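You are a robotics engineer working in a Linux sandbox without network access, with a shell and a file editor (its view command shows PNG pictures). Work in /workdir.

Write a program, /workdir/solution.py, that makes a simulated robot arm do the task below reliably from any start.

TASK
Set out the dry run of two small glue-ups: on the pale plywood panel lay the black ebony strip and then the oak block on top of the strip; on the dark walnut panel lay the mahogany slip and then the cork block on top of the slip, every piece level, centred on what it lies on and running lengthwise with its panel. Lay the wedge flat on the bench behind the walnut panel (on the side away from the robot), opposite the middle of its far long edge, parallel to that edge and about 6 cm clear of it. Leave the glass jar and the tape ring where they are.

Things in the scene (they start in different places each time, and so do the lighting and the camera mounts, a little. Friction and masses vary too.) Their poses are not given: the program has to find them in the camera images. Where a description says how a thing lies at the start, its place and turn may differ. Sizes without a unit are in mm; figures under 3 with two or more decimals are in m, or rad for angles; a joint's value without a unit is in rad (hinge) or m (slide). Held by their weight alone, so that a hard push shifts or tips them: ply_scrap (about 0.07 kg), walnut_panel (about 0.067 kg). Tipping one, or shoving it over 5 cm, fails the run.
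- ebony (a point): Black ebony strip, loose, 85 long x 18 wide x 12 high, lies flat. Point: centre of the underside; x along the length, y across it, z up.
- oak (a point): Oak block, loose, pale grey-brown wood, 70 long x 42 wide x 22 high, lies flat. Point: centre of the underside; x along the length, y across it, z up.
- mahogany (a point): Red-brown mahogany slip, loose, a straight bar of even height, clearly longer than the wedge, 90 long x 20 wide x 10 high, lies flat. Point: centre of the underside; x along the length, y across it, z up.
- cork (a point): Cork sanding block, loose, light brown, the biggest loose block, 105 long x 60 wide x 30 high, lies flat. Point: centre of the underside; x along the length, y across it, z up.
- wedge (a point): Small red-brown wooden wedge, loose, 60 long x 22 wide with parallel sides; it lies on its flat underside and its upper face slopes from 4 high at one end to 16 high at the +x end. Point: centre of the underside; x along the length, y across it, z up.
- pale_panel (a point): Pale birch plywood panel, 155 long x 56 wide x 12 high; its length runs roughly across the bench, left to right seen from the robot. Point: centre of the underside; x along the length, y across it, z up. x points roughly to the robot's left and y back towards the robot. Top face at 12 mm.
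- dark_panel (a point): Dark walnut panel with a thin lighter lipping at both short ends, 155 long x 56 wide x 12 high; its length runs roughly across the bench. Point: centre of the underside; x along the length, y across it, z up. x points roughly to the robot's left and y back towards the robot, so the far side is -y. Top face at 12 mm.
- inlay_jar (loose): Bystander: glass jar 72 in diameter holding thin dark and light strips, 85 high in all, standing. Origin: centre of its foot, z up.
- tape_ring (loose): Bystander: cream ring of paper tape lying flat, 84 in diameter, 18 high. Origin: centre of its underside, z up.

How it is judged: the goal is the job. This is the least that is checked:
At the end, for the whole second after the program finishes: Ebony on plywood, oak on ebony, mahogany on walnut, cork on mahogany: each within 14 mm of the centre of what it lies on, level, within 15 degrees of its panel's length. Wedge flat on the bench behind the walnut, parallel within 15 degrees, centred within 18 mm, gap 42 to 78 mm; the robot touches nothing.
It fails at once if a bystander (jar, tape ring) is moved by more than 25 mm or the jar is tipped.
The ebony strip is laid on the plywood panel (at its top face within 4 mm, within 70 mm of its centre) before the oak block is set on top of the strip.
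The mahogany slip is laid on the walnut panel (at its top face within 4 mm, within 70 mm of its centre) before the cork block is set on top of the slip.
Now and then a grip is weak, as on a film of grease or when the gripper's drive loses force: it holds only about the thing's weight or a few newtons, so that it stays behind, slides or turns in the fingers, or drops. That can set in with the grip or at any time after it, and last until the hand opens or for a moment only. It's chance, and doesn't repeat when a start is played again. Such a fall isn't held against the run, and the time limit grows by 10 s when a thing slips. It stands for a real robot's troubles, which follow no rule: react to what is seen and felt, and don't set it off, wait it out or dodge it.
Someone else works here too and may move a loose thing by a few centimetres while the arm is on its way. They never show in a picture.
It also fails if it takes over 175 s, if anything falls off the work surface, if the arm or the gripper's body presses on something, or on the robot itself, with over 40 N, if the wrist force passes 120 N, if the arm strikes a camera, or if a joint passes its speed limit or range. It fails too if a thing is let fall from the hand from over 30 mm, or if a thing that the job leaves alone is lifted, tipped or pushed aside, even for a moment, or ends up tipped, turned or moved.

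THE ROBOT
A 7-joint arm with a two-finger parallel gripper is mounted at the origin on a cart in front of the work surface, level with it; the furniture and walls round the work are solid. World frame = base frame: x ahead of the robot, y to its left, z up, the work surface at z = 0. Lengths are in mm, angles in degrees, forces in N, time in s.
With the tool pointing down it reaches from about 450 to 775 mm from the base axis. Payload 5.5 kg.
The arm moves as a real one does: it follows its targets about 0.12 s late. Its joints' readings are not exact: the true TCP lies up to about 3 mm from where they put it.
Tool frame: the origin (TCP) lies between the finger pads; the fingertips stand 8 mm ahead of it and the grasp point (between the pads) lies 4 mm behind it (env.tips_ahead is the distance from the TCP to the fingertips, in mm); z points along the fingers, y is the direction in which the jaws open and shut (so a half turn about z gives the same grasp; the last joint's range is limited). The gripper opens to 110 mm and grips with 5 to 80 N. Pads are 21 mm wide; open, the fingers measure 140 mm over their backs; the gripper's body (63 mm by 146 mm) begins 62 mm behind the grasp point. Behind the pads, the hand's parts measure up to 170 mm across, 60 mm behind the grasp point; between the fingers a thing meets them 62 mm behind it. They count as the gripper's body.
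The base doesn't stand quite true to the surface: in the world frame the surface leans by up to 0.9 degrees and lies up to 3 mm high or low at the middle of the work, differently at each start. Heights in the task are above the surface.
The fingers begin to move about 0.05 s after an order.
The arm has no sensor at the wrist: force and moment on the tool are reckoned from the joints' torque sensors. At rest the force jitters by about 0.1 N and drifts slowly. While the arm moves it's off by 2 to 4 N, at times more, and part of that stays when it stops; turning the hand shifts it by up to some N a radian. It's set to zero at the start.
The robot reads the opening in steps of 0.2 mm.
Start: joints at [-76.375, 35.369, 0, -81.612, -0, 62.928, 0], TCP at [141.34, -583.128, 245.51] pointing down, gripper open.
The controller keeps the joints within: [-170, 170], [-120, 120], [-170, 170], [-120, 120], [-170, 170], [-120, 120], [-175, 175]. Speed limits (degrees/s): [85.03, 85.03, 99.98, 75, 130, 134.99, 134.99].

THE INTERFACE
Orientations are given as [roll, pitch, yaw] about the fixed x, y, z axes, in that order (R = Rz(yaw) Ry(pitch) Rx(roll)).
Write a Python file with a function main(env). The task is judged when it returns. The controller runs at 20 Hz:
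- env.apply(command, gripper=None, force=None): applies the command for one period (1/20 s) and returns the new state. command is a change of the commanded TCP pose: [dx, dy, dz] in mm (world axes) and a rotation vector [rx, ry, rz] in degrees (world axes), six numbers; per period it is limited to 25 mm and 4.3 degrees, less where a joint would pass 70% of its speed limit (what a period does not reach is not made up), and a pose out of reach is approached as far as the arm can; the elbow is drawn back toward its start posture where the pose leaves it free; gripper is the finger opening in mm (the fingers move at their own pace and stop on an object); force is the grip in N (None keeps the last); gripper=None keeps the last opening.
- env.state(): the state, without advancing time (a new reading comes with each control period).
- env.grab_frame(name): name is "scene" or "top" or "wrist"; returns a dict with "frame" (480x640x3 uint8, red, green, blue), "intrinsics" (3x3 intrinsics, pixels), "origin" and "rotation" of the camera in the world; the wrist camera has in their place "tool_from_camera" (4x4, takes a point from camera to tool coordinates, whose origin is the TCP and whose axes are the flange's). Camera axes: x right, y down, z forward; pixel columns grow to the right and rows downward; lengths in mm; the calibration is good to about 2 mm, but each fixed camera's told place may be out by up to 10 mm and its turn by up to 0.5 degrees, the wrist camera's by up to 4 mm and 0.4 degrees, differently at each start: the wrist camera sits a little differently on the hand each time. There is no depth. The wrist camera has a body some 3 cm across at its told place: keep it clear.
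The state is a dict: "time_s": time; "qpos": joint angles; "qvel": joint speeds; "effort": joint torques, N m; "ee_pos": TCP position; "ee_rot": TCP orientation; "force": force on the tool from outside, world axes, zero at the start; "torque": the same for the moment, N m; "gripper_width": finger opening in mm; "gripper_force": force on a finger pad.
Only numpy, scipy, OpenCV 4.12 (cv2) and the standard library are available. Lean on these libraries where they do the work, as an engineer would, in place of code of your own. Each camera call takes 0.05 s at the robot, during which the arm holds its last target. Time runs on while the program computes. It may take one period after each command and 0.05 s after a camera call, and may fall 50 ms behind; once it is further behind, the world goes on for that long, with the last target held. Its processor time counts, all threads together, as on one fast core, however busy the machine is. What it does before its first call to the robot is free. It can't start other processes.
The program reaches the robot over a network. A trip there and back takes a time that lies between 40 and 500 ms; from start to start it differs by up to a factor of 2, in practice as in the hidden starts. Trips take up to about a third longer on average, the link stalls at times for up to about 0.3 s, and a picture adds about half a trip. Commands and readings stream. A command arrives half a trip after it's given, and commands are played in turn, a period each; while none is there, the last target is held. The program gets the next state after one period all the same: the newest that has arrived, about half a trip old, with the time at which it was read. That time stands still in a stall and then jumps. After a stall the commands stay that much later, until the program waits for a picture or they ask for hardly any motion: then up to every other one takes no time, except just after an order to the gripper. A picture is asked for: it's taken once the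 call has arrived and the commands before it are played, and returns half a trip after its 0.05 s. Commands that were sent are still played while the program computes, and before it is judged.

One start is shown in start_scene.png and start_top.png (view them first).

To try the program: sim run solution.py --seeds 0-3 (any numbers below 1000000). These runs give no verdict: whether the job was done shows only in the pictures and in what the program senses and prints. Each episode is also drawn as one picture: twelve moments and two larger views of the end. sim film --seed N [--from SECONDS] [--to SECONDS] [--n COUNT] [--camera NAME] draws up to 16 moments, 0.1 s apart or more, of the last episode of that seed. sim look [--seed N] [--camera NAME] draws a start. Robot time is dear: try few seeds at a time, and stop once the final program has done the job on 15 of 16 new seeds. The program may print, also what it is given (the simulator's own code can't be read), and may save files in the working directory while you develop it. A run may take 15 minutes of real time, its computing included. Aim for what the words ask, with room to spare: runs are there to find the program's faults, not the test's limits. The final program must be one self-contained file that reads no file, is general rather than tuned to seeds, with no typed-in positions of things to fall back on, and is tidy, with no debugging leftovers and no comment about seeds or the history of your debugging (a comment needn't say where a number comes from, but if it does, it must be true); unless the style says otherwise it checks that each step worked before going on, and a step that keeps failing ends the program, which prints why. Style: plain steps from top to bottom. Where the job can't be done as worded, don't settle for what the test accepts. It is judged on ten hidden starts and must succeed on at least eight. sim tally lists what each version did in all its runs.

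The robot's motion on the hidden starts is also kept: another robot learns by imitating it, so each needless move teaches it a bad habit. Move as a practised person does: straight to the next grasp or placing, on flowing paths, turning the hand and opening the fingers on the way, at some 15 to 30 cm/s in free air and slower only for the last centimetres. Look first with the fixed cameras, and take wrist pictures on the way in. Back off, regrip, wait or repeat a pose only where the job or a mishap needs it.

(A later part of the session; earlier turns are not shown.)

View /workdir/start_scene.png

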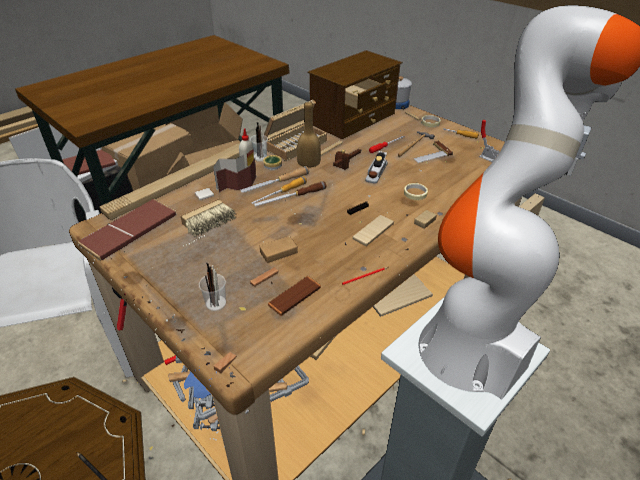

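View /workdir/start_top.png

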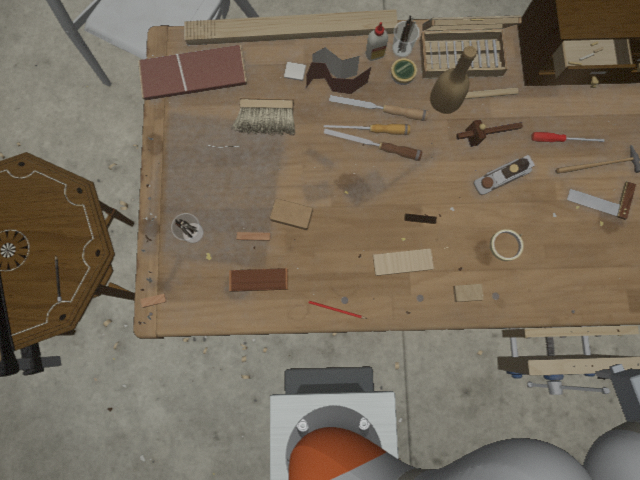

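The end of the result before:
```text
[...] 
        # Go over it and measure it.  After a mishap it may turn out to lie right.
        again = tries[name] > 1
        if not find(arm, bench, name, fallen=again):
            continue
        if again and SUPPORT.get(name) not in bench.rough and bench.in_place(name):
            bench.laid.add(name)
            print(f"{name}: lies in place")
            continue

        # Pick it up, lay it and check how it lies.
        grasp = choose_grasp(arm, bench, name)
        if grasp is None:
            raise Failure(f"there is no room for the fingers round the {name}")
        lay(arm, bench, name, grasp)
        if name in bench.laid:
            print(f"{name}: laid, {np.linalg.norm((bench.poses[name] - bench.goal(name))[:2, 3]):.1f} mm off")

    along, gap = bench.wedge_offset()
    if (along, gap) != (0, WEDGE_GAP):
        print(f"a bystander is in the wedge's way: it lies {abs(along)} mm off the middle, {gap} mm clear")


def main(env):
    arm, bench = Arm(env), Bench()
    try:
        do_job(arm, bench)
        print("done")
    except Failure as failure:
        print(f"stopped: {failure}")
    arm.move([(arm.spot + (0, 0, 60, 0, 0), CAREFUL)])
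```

```bash
cd /workdir && sim run solution.py --seeds 204-207; cat > ends.py <<'E'
import sys,glob,cv2,numpy as np
ims=[]
for s in sys.argv[1:]:
    f=sorted(glob.glob(f'pics/film_*_{s}.png'))[-1]
    ims.append(cv2.imread(f)[675:])
print(ims[0].shape)
cv2.imwrite('ends.png',np.vstack(ims))
E
python3 ends.py 200 201 202 203; cp ends.png endsA.png; python3 ends.py 204 205 206 207
```

View /workdir/endsA.png

View /workdir/ends.png

```text
seed 204: ran (32.57 s, 1.68 s of it while the program computed)
  peaks (forces smoothed over 0.04 s; joint_speed as a share of its limit): {'wrist_N': 3.11, 'joint_speed': 0.61}
  printed:
    mahogany: laid, 0.3 mm off
    cork: laid, 0.4 mm off
    ebony: laid, 0.3 mm off
    oak: laid, 0.5 mm off
    wedge: laid, 0.2 mm off
    done
seed 205: ran (44.47 s, 1.84 s of it while the program computed)
  peaks (forces smoothed over 0.04 s; joint_speed as a share of its limit): {'wrist_N': 3.71, 'joint_speed': 0.61}; upsets: ['ebony_offcut was moved 21 mm at 4.2 s']
  printed:
    ebony: laid, 0.4 mm off
    oak: laid, 0.3 mm off
    mahogany: laid, 0.5 mm off
    cork: slipped out of the fingers
    cork: laid, 0.1 mm off
    wedge: laid, 0.4 mm off
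    done
seed 206: ran (39.39 s, 1.81 s of it while the program computed)
  peaks (forces smoothed over 0.04 s; joint_speed as a share of its limit): {'wrist_N': 3.41, 'joint_speed': 0.61}; upsets: ['ebony_offcut was moved 22 mm at 2.9 s']
  printed:
    ebony: laid, 0.5 mm off
    mahogany: laid, 0.0 mm off
    wedge: laid, 0.1 mm off
    oak: laid, 0.4 mm off
    cork: laid, 0.7 mm off
    done
seed 207: ran (39.38 s, 1.69 s of it while the program computed)
  peaks (forces smoothed over 0.04 s; joint_speed as a share of its limit): {'wrist_N': 3.47, 'joint_speed': 0.61}; upsets: ['ebony_offcut was moved 16 mm at 3.7 s']
  printed:
    ebony: laid, 0.3 mm off
    mahogany: laid, 0.3 mm off
    wedge: laid, 0.2 mm off
    oak: laid, 0.5 mm off
    cork: laid, 0.5 mm off
    done
seed 204 drawn, picture: /workdir/pics/film_97_204.png
seed 205 drawn, picture: /workdir/pics/film_97_205.png
seed 206 drawn, picture: /workdir/pics/film_97_206.png
seed 207 drawn, picture: /workdir/pics/film_97_207.png
4 run
(450, 1200, 3)
(450, 1200, 3)
```

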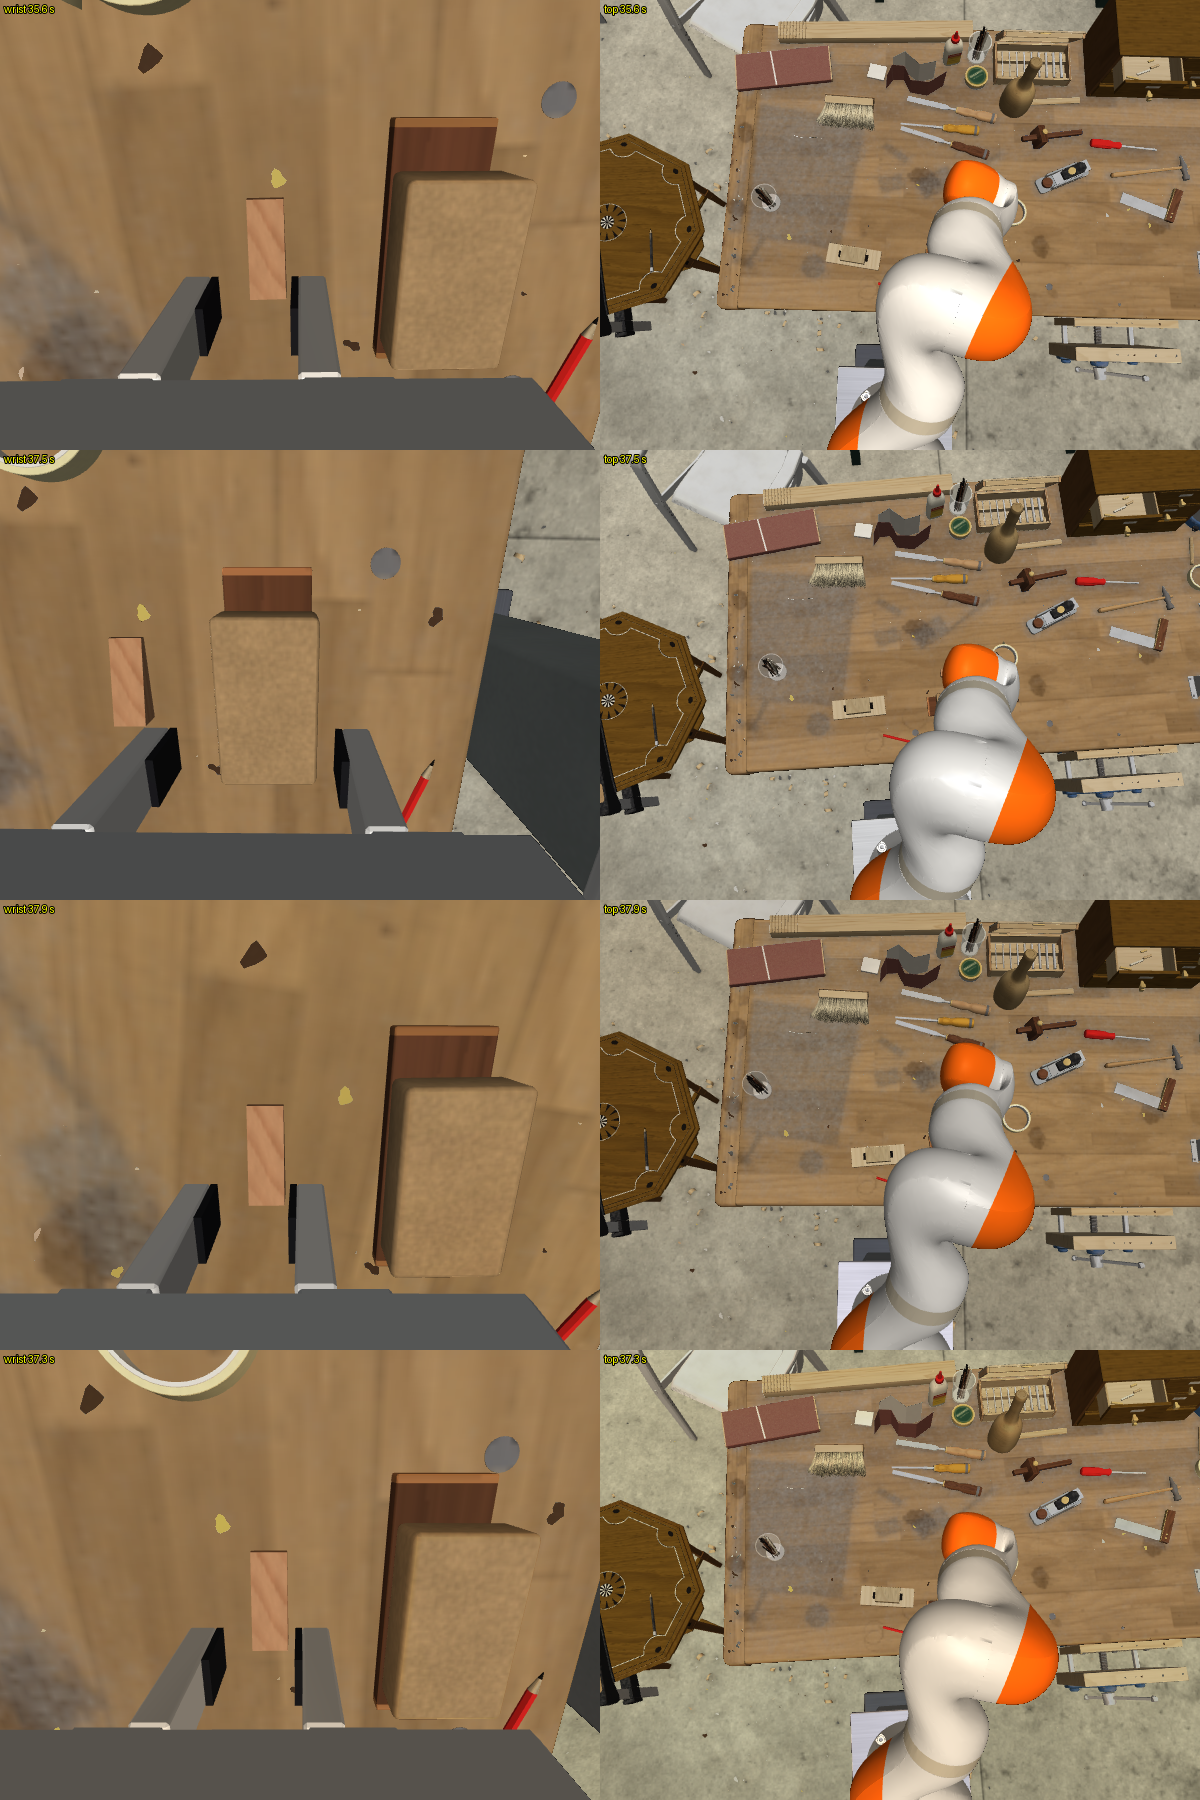

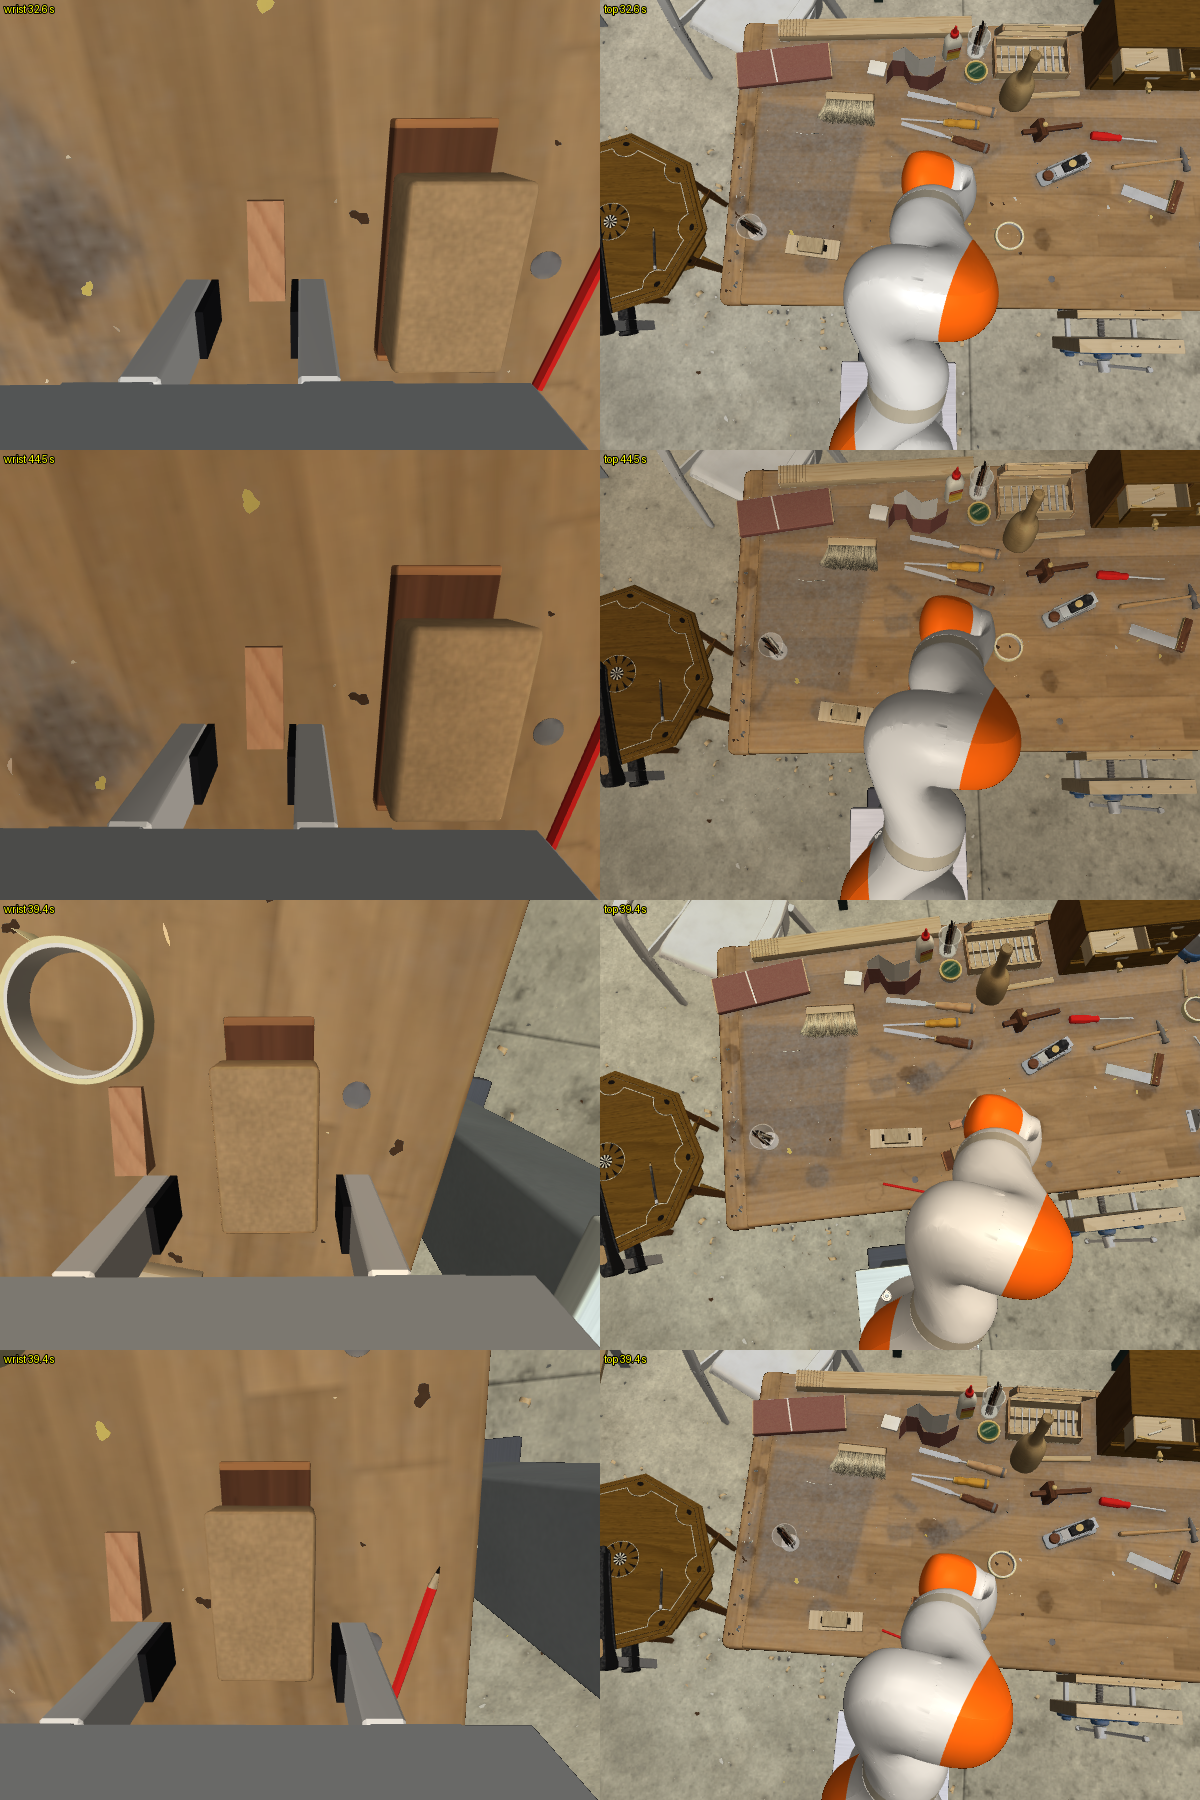

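```bash
cd /workdir && sim run solution.py --seeds 208-211; python3 ends.py 208 209 210 211; sim tally | tail -22
```

View /workdir/ends.png

```text
seed 208: ran (38.62 s, 1.63 s of it while the program computed)
  peaks (forces smoothed over 0.04 s; joint_speed as a share of its limit): {'wrist_N': 4.78, 'joint_speed': 0.61}
  printed:
    ebony: laid, 0.3 mm off
    mahogany: laid, 0.6 mm off
    oak: laid, 0.1 mm off
    wedge: laid, 0.2 mm off
    cork: laid, 0.1 mm off
    done
seed 209: ran (36.22 s, 1.85 s of it while the program computed)
  peaks (forces smoothed over 0.04 s; joint_speed as a share of its limit): {'wrist_N': 3.09, 'joint_speed': 0.61}
  printed:
    ebony: laid, 0.5 mm off
    mahogany: laid, 0.2 mm off
    oak: laid, 0.1 mm off
    wedge: laid, 0.2 mm off
    cork: laid, 0.6 mm off
    done
seed 210: ran (33.81 s, 1.79 s of it while the program computed)
  peaks (forces smoothed over 0.04 s; joint_speed as a share of its limit): {'wrist_N': 3.61, 'joint_speed': 0.61}; upsets: ['ebony_offcut was moved 23 mm at 2.7 s']
  printed:
    ebony: laid, 0.7 mm off
    mahogany: laid, 0.8 mm off
    cork: laid, 0.4 mm off
    wedge: laid, 0.1 mm off
    oak: laid, 0.5 mm off
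    done
seed 211: ran (39.4 s, 1.77 s of it while the program computed)
  peaks (forces smoothed over 0.04 s; joint_speed as a share of its limit): {'wrist_N': 4.79, 'joint_speed': 0.61}; upsets: ['ebony_offcut was moved 22 mm at 6.6 s']
  printed:
    mahogany: laid, 0.2 mm off
    ebony: laid, 0.3 mm off
    oak: laid, 0.2 mm off
    wedge: laid, 0.2 mm off
    cork: laid, 0.8 mm off
    done
seed 208 drawn, picture: /workdir/pics/film_101_208.png
seed 209 drawn, picture: /workdir/pics/film_101_209.png
seed 210 drawn, picture: /workdir/pics/film_101_210.png
seed 211 drawn, picture: /workdir/pics/film_101_211.png
4 run
(450, 1200, 3)
versions 1-3: 62 runs
version 4, dbg.py: 2 runs, on seeds 4-5; peak wrist force 13 N, highest fall 0 mm, largest shift of a thing to be left alone 0 mm
version 5, dbg.py: 4 runs, on seeds 0-3; peak wrist force 63 N, highest fall 1 mm, largest shift of a thing to be left alone 0 mm
version 6, dbg.py: 3 runs, on seeds 1,15,18; peak wrist force 59 N, highest fall 1 mm, largest shift of a thing to be left alone 29 mm
version 7, dbg.py: 1 runs, on seeds 18; peak wrist force 6 N, highest fall 0 mm, largest shift of a thing to be left alone 0 mm
version 8, dbg.py: 3 runs, on seeds 6-8; peak wrist force 13 N, highest fall 40 mm, largest shift of a thing to be left alone 0 mm
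version 9, dbg.py: 3 runs, on seeds 12,16,20; peak wrist force 133 N, highest fall 40 mm, largest shift of a thing to be left alone 0 mm
version 10, dbg.py: 1 runs, on seeds 20; peak wrist force 3 N, highest fall 0 mm, largest shift of a thing to be left alone 0 mm
version 11, dbg.py: 2 runs, on seeds 16,20; peak wrist force 37 N, highest fall 44 mm, largest shift of a thing to be left alone 0 mm
version 12, dbg.py: 3 runs, on seeds 112,121,123; peak wrist force 5 N, highest fall 1 mm, largest shift of a thing to be left alone 0 mm
version 13, solution.py: 2 runs, on seeds 112,123; peak wrist force 5 N, highest fall 60 mm, largest shift of a thing to be left alone 0 mm
version 14, solution.py: 2 runs, on seeds 18,123; peak wrist force 5 N, highest fall 0 mm, largest shift of a thing to be left alone 0 mm
version 15, solution.py as it stands: 13 runs, on seeds 123,200-211; peak wrist force 5 N, highest fall 1 mm, largest shift of a thing to be left alone 0 mm
```

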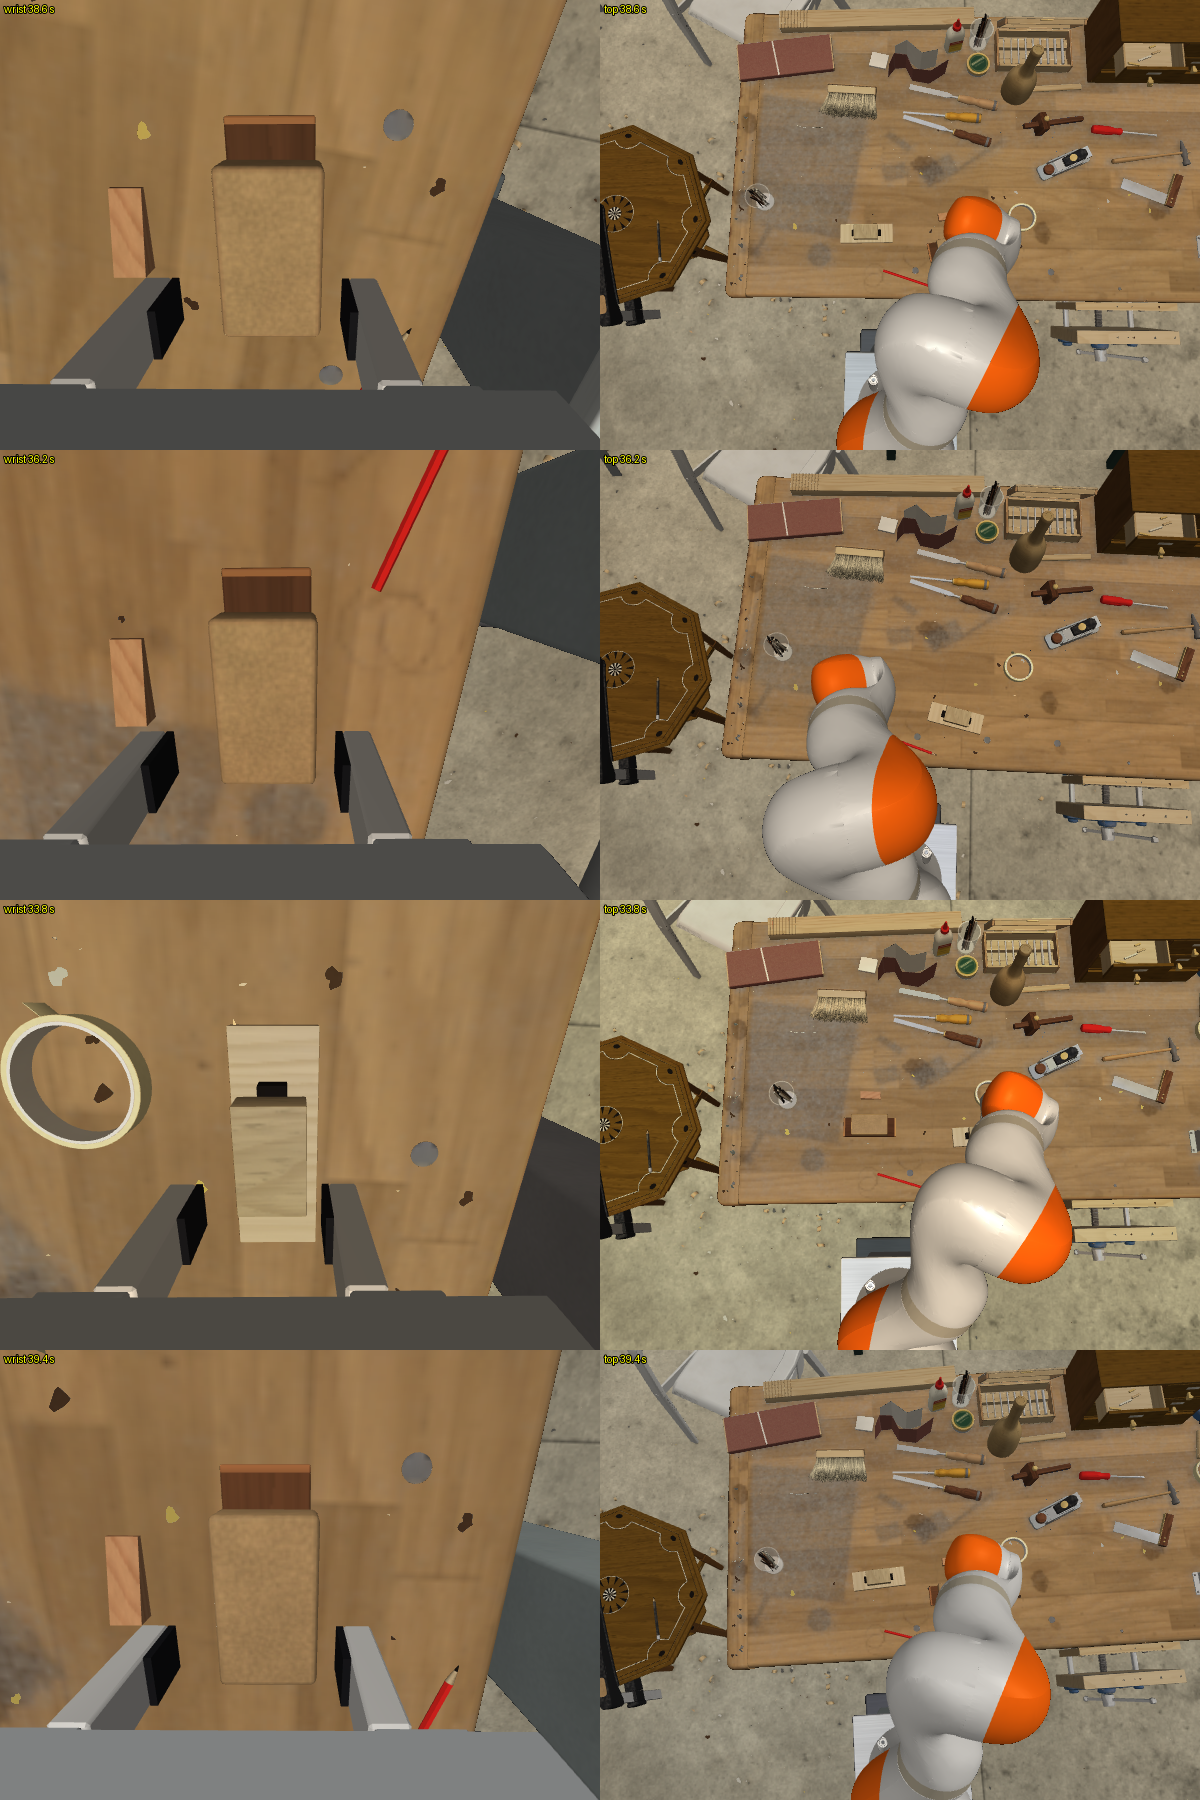

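```bash
cd /workdir && sim run solution.py --seeds 212-215; python3 ends.py 212 213 214 215; sim tally | tail -1
```

View /workdir/ends.png

View /workdir/pics/film_97_205.png

```text
seed 212: ran (35.62 s, 1.75 s of it while the program computed)
  peaks (forces smoothed over 0.04 s; joint_speed as a share of its limit): {'wrist_N': 3.15, 'joint_speed': 0.61}
  printed:
    ebony: laid, 0.6 mm off
    mahogany: laid, 0.2 mm off
    cork: laid, 0.5 mm off
    oak: laid, 0.1 mm off
    wedge: laid, 0.3 mm off
    done
seed 213: ran (41.98 s, 1.88 s of it while the program computed)
  peaks (forces smoothed over 0.04 s; joint_speed as a share of its limit): {'wrist_N': 3.49, 'joint_speed': 0.61}
  printed:
    ebony: laid, 0.3 mm off
    mahogany: laid, 0.4 mm off
    oak: laid, 0.1 mm off
    cork: laid, 0.2 mm off
    wedge: laid, 0.7 mm off
    done
seed 214: ran (39.82 s, 1.76 s of it while the program computed)
  peaks (forces smoothed over 0.04 s; joint_speed as a share of its limit): {'wrist_N': 4.8, 'joint_speed': 0.61}; upsets: ['ebony_offcut was moved 24 mm at 3.7 s']
  printed:
    ebony: laid, 0.5 mm off
    mahogany: laid, 0.5 mm off
    oak: laid, 0.3 mm off
    wedge: laid, 0.6 mm off
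    cork: laid, 0.3 mm off
    done
seed 215: ran (36.23 s, 1.74 s of it while the program computed)
  peaks (forces smoothed over 0.04 s; joint_speed as a share of its limit): {'wrist_N': 3.6, 'joint_speed': 0.61}; upsets: ['ebony_offcut was moved 25 mm at 3.4 s']
  printed:
    mahogany: laid, 0.1 mm off
    cork: laid, 0.9 mm off
    ebony: laid, 0.2 mm off
    oak: laid, 0.3 mm off
    wedge: laid, 0.5 mm off
    done
seed 212 drawn, picture: /workdir/pics/film_105_212.png
seed 213 drawn, picture: /workdir/pics/film_105_213.png
seed 214 drawn, picture: /workdir/pics/film_105_214.png
seed 215 drawn, picture: /workdir/pics/film_105_215.png
4 run
(450, 1200, 3)
version 15, solution.py as it stands: 17 runs, on seeds 123,200-215; peak wrist force 5 N, highest fall 1 mm, largest shift of a thing to be left alone 0 mm
```

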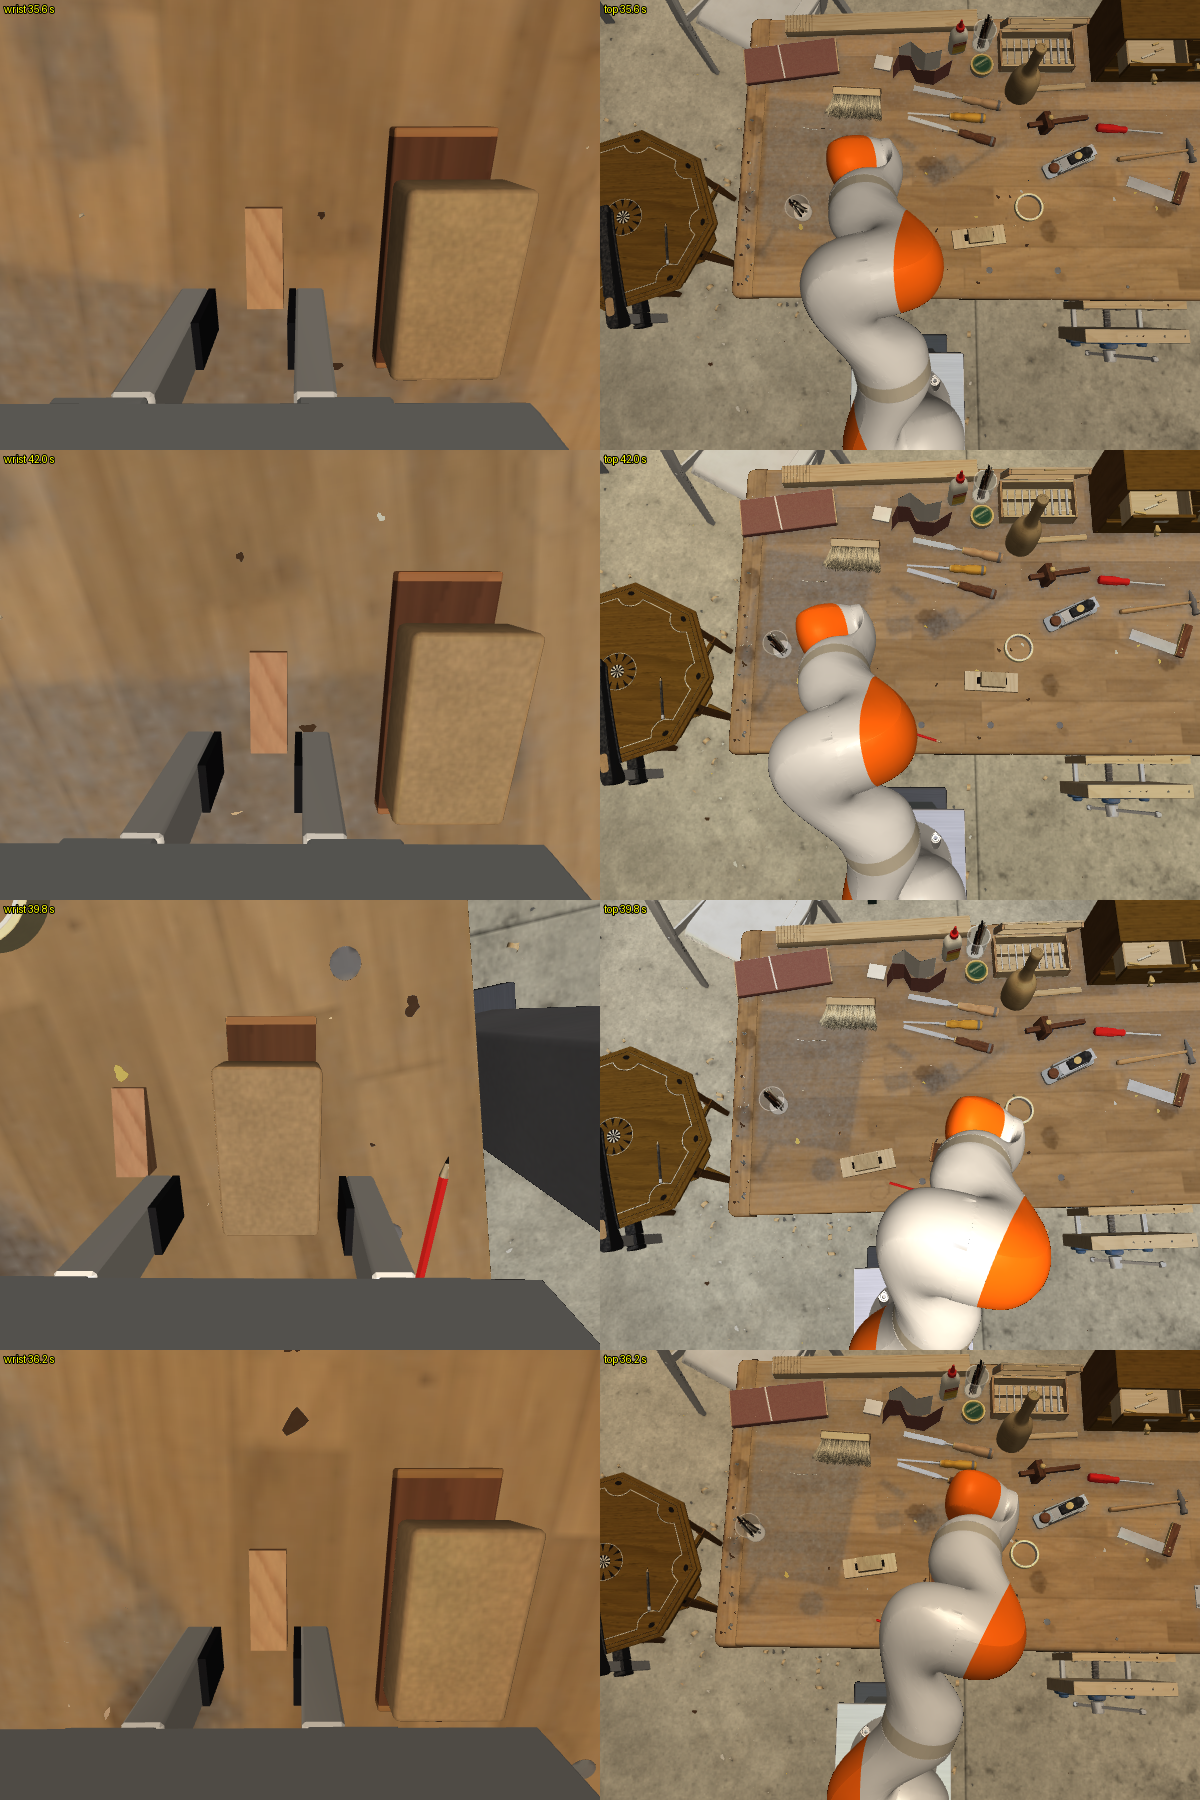

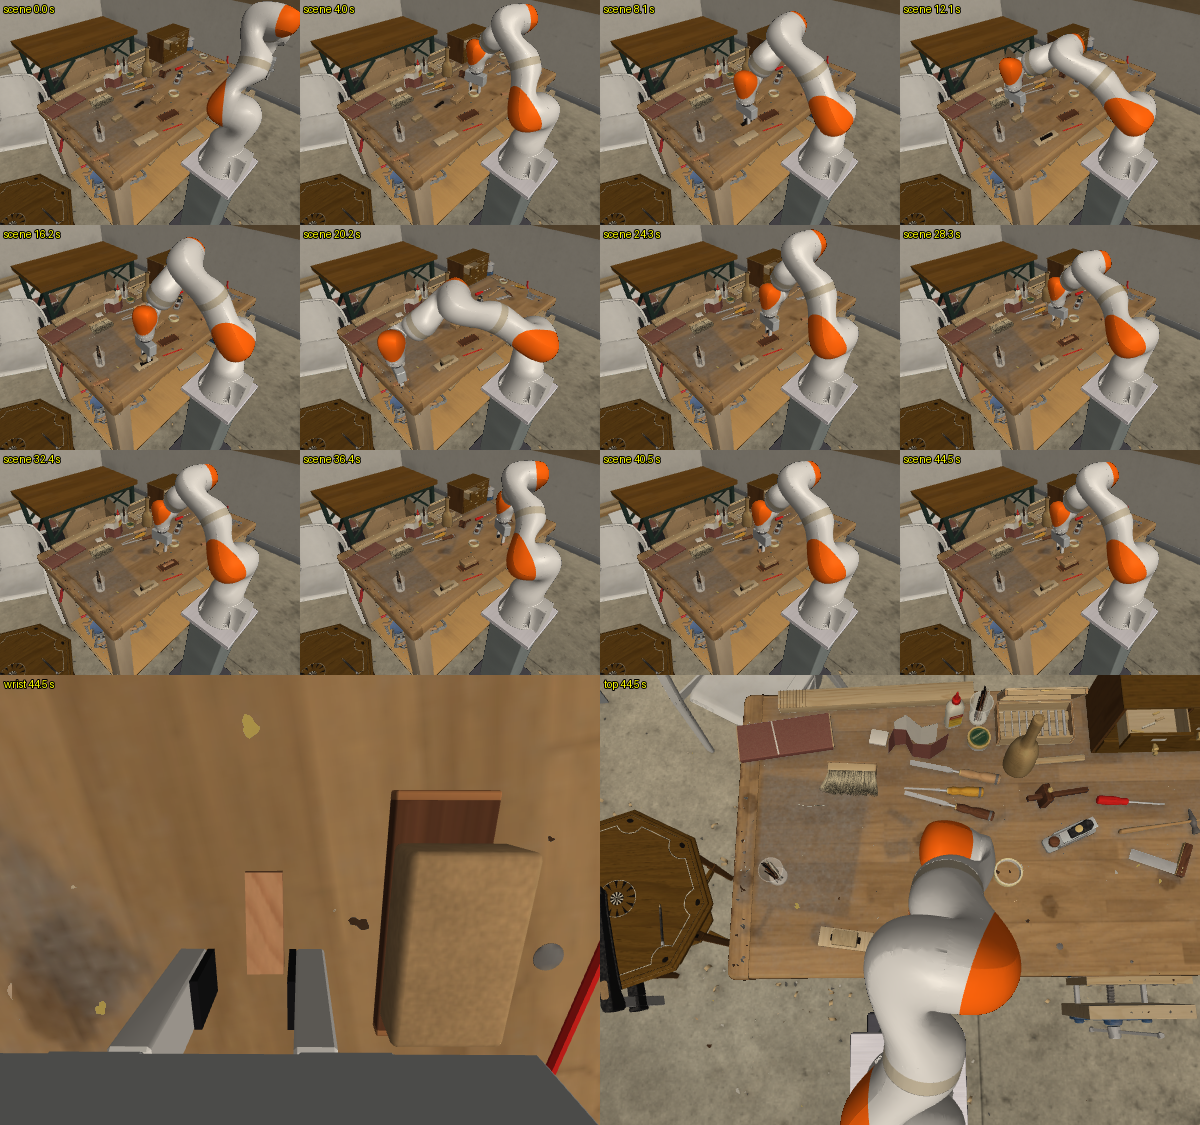

